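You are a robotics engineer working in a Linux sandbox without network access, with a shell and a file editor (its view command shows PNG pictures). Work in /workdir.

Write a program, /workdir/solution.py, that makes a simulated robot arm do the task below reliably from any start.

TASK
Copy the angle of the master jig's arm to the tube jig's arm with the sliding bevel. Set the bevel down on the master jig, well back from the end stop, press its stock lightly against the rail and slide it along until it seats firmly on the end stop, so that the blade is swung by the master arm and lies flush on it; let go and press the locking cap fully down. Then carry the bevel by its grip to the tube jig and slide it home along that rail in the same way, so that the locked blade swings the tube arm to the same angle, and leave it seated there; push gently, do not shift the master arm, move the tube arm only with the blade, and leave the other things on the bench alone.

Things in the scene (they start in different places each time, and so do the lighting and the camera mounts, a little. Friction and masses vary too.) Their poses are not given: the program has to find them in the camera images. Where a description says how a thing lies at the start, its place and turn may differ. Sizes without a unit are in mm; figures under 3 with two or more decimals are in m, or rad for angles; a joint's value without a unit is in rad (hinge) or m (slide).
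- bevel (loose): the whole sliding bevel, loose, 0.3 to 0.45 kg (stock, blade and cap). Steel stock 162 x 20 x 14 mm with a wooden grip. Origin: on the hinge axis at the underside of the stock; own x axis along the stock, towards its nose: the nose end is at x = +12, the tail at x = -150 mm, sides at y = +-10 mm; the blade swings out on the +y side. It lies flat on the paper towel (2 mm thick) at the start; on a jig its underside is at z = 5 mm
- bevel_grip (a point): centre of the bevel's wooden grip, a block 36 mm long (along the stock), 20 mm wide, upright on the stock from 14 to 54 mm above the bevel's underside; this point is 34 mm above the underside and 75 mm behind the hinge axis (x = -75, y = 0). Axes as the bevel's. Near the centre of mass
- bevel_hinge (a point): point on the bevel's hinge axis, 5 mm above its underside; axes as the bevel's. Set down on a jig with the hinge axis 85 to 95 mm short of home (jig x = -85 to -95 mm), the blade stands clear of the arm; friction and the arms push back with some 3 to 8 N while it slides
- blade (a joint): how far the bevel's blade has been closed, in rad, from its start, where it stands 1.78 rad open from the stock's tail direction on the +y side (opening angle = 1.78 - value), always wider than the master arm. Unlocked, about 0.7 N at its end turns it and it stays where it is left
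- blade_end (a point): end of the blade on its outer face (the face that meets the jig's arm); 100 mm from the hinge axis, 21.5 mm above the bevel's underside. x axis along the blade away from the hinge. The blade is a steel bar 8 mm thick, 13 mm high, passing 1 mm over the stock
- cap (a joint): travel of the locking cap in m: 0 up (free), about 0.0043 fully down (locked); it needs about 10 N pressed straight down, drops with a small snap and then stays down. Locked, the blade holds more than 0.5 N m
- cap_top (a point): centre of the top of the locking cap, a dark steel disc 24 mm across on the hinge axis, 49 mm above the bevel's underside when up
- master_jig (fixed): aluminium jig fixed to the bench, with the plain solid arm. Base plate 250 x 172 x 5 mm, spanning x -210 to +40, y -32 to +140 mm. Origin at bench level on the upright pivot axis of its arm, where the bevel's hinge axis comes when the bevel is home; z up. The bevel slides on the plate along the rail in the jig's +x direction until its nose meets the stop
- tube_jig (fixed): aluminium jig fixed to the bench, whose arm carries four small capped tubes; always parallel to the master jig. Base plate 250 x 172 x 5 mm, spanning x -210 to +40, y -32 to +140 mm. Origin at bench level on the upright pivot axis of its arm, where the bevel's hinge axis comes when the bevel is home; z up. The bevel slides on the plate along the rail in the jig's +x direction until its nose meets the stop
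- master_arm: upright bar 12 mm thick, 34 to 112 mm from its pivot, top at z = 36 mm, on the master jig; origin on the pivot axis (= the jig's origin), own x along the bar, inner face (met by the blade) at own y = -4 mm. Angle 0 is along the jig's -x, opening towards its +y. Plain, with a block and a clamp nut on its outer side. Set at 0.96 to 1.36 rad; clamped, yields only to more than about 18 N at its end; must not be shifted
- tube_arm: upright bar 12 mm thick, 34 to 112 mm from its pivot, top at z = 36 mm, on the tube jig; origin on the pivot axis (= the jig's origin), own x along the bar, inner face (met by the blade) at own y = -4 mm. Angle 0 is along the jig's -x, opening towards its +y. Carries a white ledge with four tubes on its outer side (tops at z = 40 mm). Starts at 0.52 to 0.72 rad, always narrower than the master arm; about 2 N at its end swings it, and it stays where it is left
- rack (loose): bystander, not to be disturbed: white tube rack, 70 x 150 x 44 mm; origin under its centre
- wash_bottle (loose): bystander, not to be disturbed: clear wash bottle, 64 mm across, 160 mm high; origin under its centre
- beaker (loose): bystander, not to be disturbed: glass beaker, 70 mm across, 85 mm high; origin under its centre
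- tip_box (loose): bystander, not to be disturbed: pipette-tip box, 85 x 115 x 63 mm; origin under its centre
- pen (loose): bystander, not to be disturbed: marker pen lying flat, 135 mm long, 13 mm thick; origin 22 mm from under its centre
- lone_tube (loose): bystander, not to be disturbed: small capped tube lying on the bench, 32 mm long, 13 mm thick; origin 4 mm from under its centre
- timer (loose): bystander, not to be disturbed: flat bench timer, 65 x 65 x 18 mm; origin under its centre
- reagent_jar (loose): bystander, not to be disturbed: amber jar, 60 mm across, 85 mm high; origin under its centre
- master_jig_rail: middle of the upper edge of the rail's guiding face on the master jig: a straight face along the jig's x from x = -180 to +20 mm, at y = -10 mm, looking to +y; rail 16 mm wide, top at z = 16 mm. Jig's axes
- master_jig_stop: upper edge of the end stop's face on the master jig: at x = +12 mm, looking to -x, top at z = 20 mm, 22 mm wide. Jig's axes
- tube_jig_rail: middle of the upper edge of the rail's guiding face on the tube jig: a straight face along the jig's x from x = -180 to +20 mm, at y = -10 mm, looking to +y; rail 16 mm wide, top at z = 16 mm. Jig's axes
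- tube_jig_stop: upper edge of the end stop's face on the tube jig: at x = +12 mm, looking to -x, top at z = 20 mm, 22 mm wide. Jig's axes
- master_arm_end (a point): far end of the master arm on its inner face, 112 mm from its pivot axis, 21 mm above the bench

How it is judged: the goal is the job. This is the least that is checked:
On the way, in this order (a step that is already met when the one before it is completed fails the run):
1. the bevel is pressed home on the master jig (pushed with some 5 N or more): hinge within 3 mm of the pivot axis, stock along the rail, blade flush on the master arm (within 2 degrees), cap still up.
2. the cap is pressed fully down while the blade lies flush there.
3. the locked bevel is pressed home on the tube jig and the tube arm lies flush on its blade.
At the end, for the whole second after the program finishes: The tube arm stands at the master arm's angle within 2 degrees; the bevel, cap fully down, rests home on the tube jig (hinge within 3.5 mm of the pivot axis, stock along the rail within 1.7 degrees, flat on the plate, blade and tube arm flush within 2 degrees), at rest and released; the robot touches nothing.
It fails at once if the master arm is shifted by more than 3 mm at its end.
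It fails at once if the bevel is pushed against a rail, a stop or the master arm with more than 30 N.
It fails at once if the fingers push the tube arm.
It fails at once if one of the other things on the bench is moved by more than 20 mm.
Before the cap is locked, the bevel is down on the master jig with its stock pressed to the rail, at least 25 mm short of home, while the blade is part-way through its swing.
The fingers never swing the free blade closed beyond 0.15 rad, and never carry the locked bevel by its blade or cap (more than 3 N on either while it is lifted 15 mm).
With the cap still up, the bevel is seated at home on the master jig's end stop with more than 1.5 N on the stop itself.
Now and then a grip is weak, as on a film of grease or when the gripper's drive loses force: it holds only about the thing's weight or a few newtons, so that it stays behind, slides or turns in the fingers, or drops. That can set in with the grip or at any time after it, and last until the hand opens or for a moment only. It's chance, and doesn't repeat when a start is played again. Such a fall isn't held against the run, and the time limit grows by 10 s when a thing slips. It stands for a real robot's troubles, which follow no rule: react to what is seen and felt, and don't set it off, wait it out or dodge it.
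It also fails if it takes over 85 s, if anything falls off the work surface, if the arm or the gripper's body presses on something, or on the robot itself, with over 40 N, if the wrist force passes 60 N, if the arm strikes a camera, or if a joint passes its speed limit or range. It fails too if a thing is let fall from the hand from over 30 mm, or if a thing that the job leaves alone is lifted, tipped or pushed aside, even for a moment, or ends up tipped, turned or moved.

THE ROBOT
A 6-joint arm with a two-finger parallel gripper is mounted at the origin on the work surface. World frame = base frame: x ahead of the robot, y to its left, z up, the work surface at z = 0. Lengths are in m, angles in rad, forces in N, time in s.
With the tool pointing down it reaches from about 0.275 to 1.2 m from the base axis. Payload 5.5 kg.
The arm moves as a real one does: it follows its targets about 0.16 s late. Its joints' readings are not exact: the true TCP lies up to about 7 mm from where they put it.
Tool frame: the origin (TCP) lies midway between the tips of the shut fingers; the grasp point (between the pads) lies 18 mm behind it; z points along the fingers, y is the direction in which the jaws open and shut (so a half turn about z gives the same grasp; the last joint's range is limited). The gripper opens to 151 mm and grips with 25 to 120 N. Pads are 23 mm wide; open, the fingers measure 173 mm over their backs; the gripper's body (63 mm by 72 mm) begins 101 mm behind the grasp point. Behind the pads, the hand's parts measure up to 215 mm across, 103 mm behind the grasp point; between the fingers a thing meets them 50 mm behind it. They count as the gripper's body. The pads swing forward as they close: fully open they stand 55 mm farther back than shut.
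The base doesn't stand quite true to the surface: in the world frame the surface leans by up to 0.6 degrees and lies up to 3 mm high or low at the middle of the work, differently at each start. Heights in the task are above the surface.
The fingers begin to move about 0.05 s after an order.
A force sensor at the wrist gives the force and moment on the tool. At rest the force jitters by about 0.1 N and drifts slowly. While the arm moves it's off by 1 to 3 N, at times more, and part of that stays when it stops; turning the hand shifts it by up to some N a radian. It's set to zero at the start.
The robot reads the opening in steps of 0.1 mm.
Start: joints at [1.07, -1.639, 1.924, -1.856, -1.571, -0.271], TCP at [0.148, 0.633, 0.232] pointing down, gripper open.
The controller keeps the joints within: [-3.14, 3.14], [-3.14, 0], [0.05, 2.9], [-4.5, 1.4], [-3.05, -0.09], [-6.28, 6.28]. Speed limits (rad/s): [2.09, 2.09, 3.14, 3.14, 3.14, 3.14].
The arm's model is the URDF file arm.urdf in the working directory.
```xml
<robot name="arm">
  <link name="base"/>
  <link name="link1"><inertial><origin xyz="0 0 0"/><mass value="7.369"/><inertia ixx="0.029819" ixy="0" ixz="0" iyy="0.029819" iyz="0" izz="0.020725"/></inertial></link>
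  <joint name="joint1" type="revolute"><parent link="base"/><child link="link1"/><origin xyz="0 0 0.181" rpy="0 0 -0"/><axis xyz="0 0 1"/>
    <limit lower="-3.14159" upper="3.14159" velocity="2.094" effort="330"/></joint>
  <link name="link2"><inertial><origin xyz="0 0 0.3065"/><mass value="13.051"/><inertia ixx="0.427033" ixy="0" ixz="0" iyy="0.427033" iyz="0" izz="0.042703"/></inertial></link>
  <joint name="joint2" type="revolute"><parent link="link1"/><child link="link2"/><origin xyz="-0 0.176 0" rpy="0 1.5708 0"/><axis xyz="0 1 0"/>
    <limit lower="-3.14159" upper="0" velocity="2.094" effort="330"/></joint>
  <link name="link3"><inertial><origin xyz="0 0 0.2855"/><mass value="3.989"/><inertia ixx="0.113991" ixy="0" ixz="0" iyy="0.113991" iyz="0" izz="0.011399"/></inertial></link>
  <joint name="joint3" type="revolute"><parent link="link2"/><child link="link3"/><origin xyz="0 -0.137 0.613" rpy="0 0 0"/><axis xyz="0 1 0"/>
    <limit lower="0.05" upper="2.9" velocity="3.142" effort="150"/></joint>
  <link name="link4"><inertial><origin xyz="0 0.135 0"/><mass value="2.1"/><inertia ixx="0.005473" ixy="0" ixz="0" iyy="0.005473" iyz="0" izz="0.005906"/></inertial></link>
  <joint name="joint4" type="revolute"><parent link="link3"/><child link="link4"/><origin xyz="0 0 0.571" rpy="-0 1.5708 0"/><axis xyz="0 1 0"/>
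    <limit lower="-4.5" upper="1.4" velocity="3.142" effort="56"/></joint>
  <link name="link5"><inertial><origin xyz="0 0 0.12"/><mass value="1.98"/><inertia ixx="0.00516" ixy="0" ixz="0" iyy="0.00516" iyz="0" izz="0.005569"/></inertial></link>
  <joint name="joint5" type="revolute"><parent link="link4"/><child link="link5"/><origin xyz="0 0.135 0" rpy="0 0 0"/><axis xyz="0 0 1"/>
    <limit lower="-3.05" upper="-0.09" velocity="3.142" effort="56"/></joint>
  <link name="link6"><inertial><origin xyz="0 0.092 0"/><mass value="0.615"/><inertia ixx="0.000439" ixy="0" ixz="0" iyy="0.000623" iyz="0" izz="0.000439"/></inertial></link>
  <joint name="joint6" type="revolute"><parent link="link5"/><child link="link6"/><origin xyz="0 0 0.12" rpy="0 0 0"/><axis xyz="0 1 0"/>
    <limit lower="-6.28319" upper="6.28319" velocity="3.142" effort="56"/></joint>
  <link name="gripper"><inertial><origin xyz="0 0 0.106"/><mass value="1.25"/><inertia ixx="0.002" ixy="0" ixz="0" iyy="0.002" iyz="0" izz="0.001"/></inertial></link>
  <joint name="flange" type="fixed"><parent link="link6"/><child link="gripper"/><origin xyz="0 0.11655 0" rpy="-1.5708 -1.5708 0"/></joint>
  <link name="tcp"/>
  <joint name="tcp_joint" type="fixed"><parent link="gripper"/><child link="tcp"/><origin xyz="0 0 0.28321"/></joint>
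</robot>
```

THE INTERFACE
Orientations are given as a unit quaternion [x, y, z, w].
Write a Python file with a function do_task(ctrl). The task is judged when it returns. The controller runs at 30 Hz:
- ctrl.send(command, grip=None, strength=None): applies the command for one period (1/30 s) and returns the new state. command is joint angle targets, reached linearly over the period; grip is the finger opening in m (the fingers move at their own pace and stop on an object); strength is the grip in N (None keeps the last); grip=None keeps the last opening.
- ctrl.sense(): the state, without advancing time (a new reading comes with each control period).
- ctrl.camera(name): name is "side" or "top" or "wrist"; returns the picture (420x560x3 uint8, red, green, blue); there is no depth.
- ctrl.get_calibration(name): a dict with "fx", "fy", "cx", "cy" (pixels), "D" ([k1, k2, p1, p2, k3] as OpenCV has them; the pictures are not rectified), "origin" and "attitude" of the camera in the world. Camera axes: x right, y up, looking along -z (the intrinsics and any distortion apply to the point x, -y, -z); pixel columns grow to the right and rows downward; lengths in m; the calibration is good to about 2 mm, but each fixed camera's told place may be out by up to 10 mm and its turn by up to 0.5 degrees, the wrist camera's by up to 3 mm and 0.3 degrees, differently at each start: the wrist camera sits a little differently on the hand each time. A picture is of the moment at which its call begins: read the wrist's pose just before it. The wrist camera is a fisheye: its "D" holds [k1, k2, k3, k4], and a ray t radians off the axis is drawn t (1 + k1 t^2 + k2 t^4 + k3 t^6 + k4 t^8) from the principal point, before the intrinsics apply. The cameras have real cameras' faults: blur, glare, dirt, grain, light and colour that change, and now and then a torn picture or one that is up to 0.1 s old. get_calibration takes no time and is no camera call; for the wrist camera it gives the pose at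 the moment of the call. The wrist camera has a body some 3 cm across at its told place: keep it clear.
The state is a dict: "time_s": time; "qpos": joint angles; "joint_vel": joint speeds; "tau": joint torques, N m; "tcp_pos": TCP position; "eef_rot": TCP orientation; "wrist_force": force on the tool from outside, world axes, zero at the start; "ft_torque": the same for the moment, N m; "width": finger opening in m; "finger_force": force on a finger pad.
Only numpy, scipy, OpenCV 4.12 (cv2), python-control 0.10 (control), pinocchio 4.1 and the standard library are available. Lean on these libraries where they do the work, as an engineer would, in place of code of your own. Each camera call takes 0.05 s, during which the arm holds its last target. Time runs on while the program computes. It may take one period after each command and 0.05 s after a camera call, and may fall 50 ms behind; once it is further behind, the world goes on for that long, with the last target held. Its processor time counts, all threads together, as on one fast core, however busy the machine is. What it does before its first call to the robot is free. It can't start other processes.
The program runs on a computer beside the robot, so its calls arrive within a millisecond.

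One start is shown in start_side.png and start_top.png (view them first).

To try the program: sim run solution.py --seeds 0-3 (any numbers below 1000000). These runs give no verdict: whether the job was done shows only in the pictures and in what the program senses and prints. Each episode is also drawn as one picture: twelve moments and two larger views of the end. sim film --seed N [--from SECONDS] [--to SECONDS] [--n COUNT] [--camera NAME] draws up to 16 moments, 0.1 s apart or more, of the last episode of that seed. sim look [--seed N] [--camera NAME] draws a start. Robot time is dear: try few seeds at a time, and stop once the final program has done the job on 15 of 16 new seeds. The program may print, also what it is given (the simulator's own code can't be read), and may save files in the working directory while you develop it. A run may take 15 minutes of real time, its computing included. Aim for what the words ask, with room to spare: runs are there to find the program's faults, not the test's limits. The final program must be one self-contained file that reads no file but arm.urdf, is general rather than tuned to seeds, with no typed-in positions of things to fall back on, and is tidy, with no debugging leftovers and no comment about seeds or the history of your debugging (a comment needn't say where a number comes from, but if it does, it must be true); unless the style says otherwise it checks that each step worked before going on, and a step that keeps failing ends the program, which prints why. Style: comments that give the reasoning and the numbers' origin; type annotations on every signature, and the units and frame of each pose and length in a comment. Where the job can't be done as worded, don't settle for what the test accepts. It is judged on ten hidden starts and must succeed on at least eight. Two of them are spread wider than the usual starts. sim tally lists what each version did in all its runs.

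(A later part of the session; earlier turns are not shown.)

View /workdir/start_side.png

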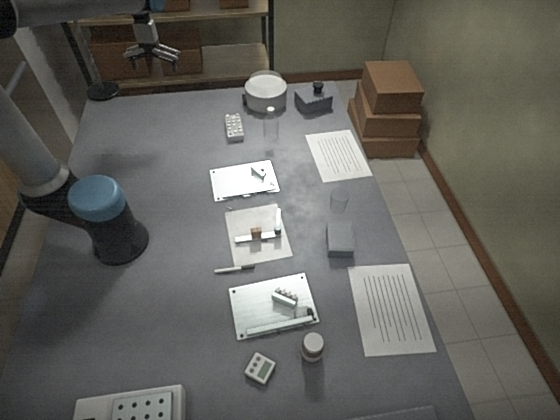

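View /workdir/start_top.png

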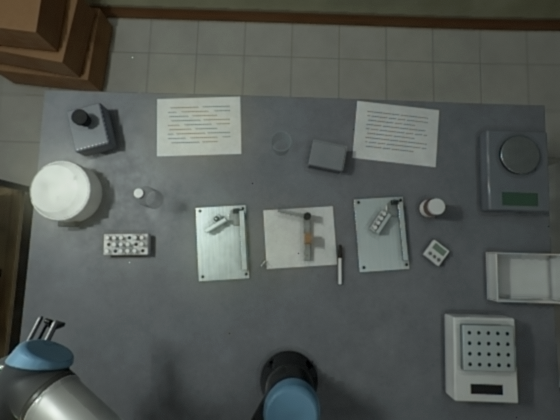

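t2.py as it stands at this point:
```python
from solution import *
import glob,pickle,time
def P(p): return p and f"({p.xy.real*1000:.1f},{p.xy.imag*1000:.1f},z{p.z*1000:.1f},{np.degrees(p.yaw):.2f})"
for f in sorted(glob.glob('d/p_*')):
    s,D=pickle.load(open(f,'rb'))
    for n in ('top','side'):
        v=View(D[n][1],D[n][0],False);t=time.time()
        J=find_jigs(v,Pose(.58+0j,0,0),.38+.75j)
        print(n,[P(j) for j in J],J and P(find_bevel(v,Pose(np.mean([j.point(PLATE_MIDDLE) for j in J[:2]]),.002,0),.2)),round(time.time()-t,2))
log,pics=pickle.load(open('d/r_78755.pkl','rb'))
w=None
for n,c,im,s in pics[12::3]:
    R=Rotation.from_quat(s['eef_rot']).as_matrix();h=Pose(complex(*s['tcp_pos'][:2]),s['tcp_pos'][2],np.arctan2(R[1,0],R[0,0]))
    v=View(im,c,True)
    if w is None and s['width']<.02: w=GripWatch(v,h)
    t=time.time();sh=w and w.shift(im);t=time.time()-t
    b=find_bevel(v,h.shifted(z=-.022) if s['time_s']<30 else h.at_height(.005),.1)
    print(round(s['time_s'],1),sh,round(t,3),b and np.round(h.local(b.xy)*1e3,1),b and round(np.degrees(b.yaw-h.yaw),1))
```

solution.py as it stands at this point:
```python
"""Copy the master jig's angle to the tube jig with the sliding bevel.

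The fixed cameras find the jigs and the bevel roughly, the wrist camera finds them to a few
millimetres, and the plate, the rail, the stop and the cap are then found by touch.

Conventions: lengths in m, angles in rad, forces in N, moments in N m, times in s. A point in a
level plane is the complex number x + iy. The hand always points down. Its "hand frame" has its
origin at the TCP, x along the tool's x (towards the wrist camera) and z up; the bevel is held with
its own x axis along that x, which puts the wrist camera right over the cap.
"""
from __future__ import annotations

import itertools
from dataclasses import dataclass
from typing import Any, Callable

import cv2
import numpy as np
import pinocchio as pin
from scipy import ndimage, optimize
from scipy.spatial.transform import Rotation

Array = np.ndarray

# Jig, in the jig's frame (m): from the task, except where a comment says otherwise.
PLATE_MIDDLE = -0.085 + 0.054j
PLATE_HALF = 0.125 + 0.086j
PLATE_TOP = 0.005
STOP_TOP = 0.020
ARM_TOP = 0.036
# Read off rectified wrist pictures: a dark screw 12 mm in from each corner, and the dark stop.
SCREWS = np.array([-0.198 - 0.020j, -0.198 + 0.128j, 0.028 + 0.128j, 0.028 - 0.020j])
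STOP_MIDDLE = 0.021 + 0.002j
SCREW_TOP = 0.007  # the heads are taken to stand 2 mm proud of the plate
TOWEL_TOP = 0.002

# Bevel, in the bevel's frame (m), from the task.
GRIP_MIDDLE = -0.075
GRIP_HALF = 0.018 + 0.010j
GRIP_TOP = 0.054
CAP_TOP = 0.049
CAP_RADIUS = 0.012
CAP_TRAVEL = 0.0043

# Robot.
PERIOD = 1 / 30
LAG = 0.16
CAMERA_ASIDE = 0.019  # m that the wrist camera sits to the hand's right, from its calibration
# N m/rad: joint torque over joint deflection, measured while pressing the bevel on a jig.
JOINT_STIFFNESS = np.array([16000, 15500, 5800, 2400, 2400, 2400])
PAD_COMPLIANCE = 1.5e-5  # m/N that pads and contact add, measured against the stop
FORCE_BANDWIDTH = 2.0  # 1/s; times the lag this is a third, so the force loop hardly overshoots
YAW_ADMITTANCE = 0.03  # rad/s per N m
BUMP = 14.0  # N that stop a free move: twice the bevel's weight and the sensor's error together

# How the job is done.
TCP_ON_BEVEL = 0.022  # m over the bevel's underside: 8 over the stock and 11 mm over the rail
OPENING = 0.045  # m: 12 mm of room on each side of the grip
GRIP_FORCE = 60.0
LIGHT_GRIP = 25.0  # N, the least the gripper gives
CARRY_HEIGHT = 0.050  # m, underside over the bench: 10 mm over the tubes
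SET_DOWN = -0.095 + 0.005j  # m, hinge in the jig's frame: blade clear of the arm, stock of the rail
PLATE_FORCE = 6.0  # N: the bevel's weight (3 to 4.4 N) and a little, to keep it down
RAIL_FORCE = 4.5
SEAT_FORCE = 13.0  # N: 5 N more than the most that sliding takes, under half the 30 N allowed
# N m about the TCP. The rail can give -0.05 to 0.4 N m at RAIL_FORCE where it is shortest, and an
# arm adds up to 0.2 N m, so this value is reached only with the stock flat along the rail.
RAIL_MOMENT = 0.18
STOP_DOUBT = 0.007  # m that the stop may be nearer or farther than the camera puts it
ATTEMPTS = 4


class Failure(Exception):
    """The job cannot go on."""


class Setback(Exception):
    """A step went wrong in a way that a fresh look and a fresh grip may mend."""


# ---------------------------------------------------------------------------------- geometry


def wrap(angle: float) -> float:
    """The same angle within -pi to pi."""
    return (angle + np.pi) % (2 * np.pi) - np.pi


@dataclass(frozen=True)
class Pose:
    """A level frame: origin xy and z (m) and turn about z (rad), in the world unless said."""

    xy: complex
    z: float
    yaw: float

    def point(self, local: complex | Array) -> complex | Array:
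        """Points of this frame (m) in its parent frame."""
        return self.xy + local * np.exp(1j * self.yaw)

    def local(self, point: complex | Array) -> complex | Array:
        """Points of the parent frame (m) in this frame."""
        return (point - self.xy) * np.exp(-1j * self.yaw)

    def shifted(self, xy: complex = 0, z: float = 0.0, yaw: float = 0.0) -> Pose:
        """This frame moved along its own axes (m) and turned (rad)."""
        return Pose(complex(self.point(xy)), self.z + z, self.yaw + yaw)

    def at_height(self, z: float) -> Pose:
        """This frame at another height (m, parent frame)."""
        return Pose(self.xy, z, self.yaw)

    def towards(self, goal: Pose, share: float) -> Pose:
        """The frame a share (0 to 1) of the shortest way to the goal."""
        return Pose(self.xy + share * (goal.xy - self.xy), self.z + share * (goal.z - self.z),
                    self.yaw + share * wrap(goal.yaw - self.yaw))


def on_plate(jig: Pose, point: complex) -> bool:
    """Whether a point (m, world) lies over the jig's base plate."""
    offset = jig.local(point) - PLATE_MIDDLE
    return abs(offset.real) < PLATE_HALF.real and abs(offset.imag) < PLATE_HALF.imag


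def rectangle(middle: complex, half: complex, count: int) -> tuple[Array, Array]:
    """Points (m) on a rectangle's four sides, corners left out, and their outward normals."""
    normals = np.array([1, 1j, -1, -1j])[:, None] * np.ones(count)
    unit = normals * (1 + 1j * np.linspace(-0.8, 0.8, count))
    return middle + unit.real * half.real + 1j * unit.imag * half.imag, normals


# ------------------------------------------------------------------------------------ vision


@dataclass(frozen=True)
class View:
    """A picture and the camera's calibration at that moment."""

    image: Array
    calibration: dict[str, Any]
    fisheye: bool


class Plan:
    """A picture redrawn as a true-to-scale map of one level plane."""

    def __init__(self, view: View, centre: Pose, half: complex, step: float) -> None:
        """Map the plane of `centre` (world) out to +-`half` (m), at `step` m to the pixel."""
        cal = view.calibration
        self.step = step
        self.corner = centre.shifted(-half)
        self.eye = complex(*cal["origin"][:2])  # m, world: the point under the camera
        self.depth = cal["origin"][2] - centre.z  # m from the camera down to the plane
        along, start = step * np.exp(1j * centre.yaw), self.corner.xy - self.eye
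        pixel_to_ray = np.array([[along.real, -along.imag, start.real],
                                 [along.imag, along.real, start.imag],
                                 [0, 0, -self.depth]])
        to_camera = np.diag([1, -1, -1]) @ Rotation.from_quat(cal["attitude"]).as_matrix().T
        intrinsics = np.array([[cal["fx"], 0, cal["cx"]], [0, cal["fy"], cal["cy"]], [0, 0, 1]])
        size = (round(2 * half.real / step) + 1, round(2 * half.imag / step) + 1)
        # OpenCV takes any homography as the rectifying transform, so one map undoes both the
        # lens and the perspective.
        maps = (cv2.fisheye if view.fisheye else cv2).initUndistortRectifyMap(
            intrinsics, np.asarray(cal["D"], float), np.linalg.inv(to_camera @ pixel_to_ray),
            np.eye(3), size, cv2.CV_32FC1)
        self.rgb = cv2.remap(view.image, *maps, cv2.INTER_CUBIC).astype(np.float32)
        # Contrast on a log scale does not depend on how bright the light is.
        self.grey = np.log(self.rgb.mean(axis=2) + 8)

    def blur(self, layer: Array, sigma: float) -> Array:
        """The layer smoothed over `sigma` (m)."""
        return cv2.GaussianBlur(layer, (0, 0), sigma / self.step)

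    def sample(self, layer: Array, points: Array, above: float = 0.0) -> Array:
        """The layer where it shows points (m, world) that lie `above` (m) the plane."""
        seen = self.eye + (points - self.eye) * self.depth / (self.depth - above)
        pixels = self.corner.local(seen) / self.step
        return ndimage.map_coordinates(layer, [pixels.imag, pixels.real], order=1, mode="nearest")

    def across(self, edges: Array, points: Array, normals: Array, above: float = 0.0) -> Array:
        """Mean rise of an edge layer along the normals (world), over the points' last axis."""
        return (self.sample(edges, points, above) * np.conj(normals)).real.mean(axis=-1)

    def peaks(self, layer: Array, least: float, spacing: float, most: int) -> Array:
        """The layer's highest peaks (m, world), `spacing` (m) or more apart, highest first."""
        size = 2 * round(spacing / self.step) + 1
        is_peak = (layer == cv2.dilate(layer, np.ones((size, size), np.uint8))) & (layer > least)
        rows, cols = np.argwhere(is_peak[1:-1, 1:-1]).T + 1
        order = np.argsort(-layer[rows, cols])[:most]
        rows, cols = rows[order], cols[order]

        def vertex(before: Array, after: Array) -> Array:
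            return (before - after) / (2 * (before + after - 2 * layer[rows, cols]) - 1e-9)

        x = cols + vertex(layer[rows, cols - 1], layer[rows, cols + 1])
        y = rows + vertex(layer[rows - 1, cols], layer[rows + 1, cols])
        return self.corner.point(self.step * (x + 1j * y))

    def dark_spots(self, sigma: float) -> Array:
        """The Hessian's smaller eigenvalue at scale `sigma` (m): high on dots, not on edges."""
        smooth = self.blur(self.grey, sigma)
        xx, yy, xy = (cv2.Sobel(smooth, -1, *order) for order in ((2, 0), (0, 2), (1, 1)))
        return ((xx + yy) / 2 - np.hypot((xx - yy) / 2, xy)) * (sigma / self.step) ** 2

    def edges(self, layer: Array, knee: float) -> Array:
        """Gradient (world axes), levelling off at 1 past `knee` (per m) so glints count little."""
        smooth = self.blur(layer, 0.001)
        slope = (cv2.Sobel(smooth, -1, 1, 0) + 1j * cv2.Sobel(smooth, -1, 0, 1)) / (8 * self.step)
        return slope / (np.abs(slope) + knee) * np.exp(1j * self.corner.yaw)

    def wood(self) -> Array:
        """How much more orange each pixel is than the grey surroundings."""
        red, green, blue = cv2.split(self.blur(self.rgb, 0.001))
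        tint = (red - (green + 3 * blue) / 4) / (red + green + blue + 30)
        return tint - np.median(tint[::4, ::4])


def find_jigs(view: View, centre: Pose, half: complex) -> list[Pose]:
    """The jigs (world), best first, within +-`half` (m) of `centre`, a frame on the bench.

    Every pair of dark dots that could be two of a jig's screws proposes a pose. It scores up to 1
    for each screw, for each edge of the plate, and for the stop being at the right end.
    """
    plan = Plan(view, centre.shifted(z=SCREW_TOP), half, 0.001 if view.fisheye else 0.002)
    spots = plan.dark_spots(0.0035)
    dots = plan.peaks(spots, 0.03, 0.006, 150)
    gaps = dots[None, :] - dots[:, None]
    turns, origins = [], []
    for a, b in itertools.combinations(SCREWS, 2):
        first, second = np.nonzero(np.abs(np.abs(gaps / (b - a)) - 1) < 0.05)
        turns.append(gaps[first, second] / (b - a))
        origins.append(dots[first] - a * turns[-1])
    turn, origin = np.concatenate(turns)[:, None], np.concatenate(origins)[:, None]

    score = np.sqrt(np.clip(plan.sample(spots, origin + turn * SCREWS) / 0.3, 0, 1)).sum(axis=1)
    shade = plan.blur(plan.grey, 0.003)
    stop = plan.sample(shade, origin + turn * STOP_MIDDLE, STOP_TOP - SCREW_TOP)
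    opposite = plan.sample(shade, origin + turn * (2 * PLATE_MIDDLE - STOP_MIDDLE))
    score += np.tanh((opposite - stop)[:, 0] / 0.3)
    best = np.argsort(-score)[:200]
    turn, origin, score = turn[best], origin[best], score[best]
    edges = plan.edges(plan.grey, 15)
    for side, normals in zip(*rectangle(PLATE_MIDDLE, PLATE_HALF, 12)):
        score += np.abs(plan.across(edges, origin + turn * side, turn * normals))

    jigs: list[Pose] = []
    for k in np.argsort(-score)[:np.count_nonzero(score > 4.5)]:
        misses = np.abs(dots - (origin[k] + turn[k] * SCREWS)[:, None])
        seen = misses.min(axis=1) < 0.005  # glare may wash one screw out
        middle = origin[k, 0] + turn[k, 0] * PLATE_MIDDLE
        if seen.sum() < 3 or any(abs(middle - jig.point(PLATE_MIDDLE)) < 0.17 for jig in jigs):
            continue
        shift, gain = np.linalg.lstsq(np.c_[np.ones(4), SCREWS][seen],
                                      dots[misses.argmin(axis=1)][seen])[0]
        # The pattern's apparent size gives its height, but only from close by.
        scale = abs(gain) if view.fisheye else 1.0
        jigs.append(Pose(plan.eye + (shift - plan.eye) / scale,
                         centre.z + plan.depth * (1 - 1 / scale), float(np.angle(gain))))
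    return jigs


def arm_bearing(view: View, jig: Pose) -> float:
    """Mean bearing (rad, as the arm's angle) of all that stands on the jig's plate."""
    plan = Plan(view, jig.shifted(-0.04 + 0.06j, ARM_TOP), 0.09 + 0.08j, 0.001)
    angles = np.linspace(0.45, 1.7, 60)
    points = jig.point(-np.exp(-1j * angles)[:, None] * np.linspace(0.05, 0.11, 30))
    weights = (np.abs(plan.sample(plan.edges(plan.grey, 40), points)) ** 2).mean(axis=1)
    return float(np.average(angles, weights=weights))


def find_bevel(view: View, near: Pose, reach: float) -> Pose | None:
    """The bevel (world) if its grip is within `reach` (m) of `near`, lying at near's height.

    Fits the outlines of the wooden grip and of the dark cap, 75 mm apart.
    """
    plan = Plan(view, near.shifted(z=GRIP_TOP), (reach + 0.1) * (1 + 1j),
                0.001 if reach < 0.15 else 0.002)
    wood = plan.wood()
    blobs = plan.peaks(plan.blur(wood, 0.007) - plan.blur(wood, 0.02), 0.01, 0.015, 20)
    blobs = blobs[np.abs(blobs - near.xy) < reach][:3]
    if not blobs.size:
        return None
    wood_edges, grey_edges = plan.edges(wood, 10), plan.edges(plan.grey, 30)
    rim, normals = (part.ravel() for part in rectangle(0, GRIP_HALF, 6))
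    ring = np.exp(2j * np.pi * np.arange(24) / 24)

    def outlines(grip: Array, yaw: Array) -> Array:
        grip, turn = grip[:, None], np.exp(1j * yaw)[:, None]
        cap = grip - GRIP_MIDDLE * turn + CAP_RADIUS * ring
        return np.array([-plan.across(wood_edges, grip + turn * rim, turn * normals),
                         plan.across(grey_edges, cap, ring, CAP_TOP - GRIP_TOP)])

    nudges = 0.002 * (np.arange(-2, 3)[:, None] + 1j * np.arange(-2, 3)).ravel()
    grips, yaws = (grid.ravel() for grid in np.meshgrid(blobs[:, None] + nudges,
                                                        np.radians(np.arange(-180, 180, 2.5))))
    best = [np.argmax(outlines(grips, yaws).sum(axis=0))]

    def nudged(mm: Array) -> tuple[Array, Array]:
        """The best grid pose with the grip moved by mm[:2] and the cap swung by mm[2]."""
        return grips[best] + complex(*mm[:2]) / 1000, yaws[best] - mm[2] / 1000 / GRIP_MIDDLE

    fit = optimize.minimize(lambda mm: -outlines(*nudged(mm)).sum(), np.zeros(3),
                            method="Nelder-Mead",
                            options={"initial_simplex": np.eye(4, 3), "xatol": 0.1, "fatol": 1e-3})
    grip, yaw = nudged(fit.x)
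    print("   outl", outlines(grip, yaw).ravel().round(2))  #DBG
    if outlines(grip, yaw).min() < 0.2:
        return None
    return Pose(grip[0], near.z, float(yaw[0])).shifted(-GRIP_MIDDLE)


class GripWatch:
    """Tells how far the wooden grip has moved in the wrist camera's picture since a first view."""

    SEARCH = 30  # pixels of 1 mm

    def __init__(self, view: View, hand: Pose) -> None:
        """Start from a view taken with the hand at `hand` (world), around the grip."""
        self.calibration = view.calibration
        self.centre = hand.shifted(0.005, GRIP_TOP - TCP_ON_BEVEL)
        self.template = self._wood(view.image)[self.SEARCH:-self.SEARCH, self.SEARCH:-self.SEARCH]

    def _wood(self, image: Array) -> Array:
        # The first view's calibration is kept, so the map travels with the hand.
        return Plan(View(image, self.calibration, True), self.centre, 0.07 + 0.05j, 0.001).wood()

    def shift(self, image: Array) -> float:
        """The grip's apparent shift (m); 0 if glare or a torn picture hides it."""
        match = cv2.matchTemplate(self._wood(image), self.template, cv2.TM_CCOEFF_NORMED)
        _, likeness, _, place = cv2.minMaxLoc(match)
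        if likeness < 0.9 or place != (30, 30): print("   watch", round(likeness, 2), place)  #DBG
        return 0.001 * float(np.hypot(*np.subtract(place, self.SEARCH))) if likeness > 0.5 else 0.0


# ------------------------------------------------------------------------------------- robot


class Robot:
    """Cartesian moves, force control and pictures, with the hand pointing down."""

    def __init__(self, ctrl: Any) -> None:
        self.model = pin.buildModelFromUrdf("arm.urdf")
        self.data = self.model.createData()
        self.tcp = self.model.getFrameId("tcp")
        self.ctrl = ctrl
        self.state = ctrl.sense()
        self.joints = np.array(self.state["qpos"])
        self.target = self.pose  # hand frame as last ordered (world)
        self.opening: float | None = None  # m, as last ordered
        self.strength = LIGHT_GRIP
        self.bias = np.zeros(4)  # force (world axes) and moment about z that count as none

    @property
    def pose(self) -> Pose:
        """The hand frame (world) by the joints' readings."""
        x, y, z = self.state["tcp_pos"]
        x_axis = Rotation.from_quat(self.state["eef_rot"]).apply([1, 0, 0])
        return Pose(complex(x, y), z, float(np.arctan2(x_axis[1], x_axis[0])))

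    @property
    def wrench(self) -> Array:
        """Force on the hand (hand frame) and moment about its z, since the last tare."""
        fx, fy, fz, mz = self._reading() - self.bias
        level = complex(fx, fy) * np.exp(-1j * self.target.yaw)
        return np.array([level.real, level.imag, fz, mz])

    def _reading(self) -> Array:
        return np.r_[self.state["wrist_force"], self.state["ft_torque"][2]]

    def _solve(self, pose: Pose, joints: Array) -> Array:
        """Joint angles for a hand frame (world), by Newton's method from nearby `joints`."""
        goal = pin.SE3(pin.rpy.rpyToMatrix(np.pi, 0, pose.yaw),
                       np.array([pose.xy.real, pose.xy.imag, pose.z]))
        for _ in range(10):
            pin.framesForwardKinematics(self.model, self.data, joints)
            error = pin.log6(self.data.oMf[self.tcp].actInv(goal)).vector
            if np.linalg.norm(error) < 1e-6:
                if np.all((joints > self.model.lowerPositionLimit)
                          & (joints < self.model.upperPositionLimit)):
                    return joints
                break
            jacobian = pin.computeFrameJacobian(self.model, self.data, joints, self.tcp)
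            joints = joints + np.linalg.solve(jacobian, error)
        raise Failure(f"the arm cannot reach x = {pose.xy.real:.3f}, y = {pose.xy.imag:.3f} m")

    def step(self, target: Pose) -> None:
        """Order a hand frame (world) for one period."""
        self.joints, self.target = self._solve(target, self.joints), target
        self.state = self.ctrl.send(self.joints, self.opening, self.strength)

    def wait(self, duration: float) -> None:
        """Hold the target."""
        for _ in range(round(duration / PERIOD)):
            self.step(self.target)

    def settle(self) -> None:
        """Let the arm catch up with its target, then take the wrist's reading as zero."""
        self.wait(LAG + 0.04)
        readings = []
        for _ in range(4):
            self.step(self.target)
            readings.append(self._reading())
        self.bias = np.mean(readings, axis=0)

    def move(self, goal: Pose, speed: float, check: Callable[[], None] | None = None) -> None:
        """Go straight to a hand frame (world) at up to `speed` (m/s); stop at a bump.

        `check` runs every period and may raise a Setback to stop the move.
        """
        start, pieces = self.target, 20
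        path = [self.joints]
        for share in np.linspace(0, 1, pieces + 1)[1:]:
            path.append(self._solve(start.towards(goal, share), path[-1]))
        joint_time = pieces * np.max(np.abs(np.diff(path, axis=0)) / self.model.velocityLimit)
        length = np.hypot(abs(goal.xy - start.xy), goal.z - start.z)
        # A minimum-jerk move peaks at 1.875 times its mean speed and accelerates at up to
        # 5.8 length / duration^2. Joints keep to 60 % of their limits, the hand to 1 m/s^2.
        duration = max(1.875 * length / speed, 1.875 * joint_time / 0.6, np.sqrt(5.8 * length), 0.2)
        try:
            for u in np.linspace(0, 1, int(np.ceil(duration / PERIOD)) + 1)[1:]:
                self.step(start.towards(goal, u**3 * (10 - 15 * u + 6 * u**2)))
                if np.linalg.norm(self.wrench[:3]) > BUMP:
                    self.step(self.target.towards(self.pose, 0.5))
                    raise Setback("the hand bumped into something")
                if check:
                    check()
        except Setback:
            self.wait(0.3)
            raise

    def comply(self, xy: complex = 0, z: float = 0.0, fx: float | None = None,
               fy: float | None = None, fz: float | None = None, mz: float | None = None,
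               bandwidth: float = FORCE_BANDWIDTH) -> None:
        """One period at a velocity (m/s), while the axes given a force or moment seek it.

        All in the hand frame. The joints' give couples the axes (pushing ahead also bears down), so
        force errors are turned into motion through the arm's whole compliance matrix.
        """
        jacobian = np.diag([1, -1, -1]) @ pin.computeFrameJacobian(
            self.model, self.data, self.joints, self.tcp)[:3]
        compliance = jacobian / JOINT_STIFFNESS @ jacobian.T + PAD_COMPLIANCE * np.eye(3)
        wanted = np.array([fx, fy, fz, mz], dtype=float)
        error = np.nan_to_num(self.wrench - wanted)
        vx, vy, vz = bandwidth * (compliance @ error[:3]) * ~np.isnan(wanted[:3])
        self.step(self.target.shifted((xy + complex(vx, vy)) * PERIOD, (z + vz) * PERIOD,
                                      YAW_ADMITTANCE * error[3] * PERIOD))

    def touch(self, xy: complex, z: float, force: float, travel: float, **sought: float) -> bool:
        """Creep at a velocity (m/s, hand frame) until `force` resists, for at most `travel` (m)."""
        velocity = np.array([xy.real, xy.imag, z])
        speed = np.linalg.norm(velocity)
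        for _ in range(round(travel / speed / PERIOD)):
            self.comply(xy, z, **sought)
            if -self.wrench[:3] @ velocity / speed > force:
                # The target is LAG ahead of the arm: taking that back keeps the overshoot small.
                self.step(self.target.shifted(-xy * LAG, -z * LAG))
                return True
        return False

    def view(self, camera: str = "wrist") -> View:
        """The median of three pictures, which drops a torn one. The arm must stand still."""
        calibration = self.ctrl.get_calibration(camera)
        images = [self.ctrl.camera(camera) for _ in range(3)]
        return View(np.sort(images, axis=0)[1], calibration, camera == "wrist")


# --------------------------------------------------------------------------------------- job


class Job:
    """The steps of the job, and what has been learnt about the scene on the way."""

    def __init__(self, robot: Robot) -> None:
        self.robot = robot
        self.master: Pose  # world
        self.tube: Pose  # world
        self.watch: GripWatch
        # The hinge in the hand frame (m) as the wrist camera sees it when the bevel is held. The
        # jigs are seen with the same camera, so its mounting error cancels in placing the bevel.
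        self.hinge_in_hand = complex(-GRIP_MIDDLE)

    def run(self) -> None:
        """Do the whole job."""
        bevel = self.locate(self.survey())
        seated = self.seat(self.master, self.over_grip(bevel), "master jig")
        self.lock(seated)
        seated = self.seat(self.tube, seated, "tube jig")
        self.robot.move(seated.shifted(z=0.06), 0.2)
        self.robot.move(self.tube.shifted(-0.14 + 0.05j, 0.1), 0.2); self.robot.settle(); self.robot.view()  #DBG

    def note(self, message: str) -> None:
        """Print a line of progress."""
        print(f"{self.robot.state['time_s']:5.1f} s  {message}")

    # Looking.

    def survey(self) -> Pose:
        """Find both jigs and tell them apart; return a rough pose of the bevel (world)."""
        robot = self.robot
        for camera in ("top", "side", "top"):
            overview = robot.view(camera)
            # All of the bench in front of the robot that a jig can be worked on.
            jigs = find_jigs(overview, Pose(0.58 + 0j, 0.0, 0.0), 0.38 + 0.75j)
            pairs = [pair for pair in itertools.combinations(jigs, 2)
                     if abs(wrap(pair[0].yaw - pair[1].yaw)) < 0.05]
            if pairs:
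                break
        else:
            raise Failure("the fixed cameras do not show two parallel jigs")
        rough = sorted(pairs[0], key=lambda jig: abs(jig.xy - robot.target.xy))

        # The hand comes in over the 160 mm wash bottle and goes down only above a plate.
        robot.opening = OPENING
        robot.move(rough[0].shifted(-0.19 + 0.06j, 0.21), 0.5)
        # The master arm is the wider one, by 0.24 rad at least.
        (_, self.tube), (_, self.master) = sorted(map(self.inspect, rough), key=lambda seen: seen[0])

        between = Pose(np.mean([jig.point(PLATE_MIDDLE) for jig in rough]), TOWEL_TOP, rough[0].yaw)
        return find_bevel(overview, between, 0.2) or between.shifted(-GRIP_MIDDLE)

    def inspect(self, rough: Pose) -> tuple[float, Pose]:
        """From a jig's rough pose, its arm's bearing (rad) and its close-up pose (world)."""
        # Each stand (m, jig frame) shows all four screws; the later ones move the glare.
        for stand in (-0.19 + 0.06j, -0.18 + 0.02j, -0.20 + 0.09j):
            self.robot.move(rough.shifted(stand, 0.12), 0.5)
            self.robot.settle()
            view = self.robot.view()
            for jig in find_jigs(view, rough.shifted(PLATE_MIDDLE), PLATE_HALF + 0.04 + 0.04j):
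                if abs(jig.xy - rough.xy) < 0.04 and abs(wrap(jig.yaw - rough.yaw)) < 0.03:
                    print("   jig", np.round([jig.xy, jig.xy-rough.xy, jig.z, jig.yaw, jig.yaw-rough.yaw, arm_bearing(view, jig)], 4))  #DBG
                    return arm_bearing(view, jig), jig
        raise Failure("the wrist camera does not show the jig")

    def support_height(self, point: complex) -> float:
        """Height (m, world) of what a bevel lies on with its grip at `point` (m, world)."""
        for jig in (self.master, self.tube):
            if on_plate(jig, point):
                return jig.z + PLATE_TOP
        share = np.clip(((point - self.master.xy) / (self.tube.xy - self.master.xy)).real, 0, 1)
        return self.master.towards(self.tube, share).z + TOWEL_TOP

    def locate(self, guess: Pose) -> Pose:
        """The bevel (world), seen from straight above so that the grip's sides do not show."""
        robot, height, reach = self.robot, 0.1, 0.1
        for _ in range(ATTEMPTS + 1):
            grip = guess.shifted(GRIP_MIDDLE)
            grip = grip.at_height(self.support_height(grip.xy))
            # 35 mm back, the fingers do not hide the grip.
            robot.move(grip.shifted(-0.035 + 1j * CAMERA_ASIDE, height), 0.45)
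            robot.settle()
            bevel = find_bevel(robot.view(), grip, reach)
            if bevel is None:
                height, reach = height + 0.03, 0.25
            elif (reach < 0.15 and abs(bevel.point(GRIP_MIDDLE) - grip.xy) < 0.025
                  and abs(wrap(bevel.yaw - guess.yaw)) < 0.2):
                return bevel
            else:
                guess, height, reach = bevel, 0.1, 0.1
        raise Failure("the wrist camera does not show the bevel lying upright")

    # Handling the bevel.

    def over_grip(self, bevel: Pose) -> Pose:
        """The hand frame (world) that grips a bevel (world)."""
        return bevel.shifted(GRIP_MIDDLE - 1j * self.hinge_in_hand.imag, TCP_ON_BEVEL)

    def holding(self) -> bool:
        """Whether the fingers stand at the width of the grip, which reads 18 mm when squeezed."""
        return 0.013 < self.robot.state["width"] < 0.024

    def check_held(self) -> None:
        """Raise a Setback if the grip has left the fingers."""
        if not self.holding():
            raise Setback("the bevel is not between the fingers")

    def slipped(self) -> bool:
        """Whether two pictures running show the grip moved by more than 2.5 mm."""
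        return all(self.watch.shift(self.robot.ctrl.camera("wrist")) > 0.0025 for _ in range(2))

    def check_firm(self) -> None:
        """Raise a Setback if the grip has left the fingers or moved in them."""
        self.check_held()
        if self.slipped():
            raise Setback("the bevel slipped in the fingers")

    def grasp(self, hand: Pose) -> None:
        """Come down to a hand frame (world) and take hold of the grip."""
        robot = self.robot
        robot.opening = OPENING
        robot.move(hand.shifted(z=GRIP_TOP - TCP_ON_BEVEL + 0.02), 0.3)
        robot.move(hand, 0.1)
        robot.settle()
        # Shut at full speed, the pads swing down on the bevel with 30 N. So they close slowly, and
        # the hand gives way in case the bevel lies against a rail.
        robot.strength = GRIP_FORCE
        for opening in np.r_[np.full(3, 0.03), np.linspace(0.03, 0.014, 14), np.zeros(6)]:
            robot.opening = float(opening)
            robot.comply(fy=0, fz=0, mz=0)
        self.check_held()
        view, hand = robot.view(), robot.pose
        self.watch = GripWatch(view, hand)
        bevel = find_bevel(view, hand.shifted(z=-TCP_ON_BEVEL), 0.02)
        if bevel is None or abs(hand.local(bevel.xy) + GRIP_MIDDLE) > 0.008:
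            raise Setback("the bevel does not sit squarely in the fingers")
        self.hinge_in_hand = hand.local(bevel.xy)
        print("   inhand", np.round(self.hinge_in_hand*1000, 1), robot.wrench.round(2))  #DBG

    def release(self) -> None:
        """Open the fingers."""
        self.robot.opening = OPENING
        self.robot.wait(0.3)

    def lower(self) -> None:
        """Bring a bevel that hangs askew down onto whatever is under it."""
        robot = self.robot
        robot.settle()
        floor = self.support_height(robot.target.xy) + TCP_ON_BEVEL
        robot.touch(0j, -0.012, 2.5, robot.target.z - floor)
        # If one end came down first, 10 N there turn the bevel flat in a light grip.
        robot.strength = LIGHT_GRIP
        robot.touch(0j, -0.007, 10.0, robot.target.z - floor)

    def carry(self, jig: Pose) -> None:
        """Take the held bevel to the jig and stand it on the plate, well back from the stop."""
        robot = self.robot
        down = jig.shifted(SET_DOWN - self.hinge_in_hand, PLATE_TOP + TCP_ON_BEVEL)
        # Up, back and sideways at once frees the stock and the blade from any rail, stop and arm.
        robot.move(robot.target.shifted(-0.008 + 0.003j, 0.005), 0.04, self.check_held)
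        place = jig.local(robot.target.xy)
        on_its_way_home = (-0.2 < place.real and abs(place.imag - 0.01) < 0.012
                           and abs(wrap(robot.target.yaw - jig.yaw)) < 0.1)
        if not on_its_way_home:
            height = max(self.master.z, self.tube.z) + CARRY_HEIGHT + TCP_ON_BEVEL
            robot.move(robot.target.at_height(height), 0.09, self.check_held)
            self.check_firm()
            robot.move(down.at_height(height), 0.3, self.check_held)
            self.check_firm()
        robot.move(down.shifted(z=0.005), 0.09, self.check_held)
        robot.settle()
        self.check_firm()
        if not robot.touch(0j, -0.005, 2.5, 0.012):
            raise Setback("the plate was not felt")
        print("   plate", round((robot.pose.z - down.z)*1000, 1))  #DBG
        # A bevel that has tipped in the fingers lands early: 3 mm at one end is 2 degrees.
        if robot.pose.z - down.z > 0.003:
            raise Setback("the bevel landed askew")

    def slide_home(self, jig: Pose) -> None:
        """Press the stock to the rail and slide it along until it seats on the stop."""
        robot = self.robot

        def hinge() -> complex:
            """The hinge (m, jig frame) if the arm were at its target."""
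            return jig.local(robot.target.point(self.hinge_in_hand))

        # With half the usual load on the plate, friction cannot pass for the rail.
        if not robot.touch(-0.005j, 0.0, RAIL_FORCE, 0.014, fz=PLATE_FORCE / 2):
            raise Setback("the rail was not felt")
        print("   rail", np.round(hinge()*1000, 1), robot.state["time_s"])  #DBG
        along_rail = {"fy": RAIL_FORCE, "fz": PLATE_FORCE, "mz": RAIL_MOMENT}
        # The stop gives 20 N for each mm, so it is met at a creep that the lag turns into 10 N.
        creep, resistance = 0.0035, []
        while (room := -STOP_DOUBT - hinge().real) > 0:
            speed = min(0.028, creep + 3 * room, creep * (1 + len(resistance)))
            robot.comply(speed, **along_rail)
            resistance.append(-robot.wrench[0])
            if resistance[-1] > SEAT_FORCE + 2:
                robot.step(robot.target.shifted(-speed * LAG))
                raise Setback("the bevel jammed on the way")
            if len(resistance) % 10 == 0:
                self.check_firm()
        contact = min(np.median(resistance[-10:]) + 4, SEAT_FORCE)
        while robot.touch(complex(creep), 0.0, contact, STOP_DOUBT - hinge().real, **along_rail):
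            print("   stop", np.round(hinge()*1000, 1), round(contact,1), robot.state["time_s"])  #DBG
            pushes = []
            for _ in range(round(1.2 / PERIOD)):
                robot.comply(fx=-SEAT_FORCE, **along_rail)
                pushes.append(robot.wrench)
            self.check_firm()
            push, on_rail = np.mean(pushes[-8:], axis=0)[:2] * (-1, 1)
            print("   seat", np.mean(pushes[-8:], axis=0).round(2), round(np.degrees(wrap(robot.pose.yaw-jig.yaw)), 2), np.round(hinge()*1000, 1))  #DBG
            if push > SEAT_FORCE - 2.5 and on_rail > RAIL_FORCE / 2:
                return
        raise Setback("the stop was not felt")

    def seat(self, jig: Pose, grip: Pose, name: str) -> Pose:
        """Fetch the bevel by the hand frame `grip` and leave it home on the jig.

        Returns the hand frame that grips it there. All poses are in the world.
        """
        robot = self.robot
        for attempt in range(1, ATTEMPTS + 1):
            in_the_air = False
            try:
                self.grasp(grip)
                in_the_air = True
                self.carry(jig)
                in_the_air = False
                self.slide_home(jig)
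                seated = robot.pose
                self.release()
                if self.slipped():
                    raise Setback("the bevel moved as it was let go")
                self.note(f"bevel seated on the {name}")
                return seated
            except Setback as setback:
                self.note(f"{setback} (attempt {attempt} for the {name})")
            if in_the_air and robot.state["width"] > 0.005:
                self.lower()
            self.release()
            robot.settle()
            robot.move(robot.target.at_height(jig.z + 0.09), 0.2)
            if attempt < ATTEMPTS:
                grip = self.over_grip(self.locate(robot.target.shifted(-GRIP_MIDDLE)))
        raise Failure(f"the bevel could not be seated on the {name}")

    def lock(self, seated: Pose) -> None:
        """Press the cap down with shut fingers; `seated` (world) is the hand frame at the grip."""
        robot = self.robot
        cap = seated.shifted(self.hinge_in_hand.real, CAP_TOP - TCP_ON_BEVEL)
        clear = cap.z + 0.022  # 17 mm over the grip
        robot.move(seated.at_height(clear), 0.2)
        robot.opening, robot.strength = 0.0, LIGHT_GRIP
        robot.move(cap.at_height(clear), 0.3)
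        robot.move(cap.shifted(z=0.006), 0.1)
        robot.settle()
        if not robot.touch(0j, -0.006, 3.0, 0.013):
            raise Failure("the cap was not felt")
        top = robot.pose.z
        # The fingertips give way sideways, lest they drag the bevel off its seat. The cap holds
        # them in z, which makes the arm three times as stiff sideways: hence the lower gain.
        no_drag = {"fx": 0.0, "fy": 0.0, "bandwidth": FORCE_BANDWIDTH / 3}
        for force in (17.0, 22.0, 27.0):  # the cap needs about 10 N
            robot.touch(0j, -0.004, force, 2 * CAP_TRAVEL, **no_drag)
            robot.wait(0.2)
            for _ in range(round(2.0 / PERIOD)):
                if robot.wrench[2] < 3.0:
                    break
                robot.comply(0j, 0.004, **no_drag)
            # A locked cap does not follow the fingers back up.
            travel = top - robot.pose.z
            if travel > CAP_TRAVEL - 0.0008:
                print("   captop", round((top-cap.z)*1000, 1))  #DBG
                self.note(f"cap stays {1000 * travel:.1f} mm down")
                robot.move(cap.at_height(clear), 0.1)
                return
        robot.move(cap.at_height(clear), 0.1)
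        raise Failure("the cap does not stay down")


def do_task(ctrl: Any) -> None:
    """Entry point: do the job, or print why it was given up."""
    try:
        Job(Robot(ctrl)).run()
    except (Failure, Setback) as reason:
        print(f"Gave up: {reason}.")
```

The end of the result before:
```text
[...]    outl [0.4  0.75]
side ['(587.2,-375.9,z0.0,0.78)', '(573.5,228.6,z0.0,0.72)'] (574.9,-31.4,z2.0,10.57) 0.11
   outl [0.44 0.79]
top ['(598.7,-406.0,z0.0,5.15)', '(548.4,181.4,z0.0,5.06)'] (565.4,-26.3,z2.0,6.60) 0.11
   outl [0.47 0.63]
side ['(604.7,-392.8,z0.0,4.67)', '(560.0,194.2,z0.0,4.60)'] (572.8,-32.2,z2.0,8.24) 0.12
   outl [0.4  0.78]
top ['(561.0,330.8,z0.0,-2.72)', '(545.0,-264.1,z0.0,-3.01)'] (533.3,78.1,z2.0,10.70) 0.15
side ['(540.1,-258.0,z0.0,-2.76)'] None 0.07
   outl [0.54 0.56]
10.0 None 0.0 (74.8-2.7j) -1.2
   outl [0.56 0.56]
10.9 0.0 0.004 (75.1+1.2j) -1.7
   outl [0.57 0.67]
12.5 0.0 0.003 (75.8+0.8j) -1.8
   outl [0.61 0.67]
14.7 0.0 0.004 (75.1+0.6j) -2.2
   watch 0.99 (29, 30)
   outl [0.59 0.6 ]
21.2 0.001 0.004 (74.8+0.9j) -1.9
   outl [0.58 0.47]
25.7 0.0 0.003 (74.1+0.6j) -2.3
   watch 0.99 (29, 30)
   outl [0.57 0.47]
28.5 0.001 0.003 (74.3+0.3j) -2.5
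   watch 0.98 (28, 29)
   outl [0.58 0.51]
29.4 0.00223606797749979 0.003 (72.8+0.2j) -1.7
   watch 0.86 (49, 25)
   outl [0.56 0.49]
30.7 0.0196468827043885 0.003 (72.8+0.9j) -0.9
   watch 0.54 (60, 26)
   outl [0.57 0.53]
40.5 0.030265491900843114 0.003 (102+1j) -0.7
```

```bash
cd /workdir; mv solution.py dev.py; sed -i 's/^from solution/from dev/' t2.py
python - <<'E'
s=open('dev.py').read()
s=s.replace('''    def slipped(self) -> bool:
        """Whether two pictures running show the grip moved by more than 2.5 mm."""
        return all(self.watch.shift(self.robot.ctrl.camera("wrist")) > 0.0025 for _ in range(2))''','''    def slipped(self, slack: float = 0.0025) -> bool:
        """Whether two pictures running show the grip moved by more than `slack` (m)."""
        return all(self.watch.shift(self.robot.ctrl.camera("wrist")) > slack for _ in range(2))''')
s=s.replace('''                if self.slipped():
                    raise Setback("the bevel moved''','''                if self.slipped(0.0045):  # the unloaded hand itself springs 2 mm ahead
                    raise Setback("the bevel moved''')
open('dev.py','w').write(s)
E
cat > r.sh <<'E'
cat dev.py harness.py > t.py; sim run t.py --seeds $1
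E
sh r.sh 0-2
```

```text
seed 0: ran (6.23 s)
  peaks (forces smoothed over 0.04 s; joint_speed as a share of its limit): {'wrist_N': 1.71, 'joint_speed': 0.36}
  printed:
    key 342
    Gave up: the wrist camera does not show the jig.
seed 1: ran (71.2 s)
  peaks (forces smoothed over 0.04 s; joint_speed as a share of its limit): {'wrist_N': 21.21, 'joint_speed': 0.52}
  printed:
    key 78755
       jig [5.7390e-01+0.1908j 1.2000e-02-0.0122j 4.0000e-04+0.j
     1.0350e-01+0.j     3.9000e-03+0.j     1.2458e+00+0.j    ]
       jig [ 0.6409-0.364j  0.0093-0.018j -0.0019+0.j     0.1067+0.j
      0.0085+0.j     0.8404+0.j   ]
       outl [0.39 0.73]
       outl [0.57 0.67]
       outl [0.55 0.59]
       inhand (75.8+1.8j) [ 1.44 -0.38  1.6  -0.05]
     11.9 s  the bevel is not between the fingers (attempt 1 for the master jig)
       outl [0.56 0.65]
       outl [0.56 0.59]
       inhand (75.7+1.8j) [ 0.87 -0.11  2.03  0.02]
     18.2 s  the bevel is not between the fingers (attempt 2 for the master jig)
       outl [0.55 0.66]
       outl [0.55 0.56]
       inhand (74.8+1.7j) [ 0.89 -0.14  2.02  0.03]
       plate 0.2
       rail (-95-0.5j) 29.6333
       watch 0.99 (29, 30)
       stop (-3-1.5j) 6.2 35.1
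       seat [-13.28   4.35   7.75   0.17] -0.03 (-1.3-1.7j)
       watch 0.98 (28, 30)
     36.6 s  bevel seated on the master jig
       captop 1.8
     41.5 s  cap stays 4.7 mm down
       outl [0.58 0.52]
       inhand (74+0.8j) [ 0.96  0.66  1.1  -0.01]
       plate 3.2
     51.6 s  the bevel landed askew (attempt 1 for the tube jig)
       outl [0.62 0.6 ]
       outl [0.59 0.58]
       inhand (76.9+0j) [ 0.35 -0.08  2.69  0.01]
       plate 0.5
       rail (-95-0.4j) 60.7833
       stop (-2.3-2.1j) 7.7 66.45
       seat [-12.59   4.9    6.8    0.18] -0.3 (-1.5-2.4j)
       watch 0.97 (29, 30)
     68.0 s  bevel seated on the tube jig
seed 2: ran (28.15 s)
  peaks (forces smoothed over 0.04 s; joint_speed as a share of its limit): {'wrist_N': 10.83, 'joint_speed': 0.55}
  printed:
    key 527
       jig [ 5.664e-01+0.1655j -5.800e-03-0.004j  -1.000e-04+0.j
      1.390e-02+0.j      1.700e-03+0.j      8.542e-01+0.j    ]
       jig [ 0.5654-0.3753j -0.0096-0.0066j -0.0048+0.j      0.0158+0.j
      0.0059+0.j      1.3024+0.j    ]
       outl [0.46 0.77]
       outl [0.62 0.75]
       outl [0.36 0.43]
     10.3 s  the bevel does not sit squarely in the fingers (attempt 1 for the master jig)
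       outl [0.62 0.76]
       outl [0.36 0.43]
     15.4 s  the bevel does not sit squarely in the fingers (attempt 2 for the master jig)
       outl [0.62 0.76]
       outl [0.36 0.43]
     20.4 s  the bevel does not sit squarely in the fingers (attempt 3 for the master jig)
       outl [0.62 0.76]
       outl [0.36 0.43]
     25.4 s  the bevel does not sit squarely in the fingers (attempt 4 for the master jig)
    Gave up: the bevel could not be seated on the master jig.
seed 0 drawn, picture: /workdir/pics/film_15_0.png
seed 1 drawn, picture: /workdir/pics/film_15_1.png
seed 2 drawn, picture: /workdir/pics/film_15_2.png
3 run
```

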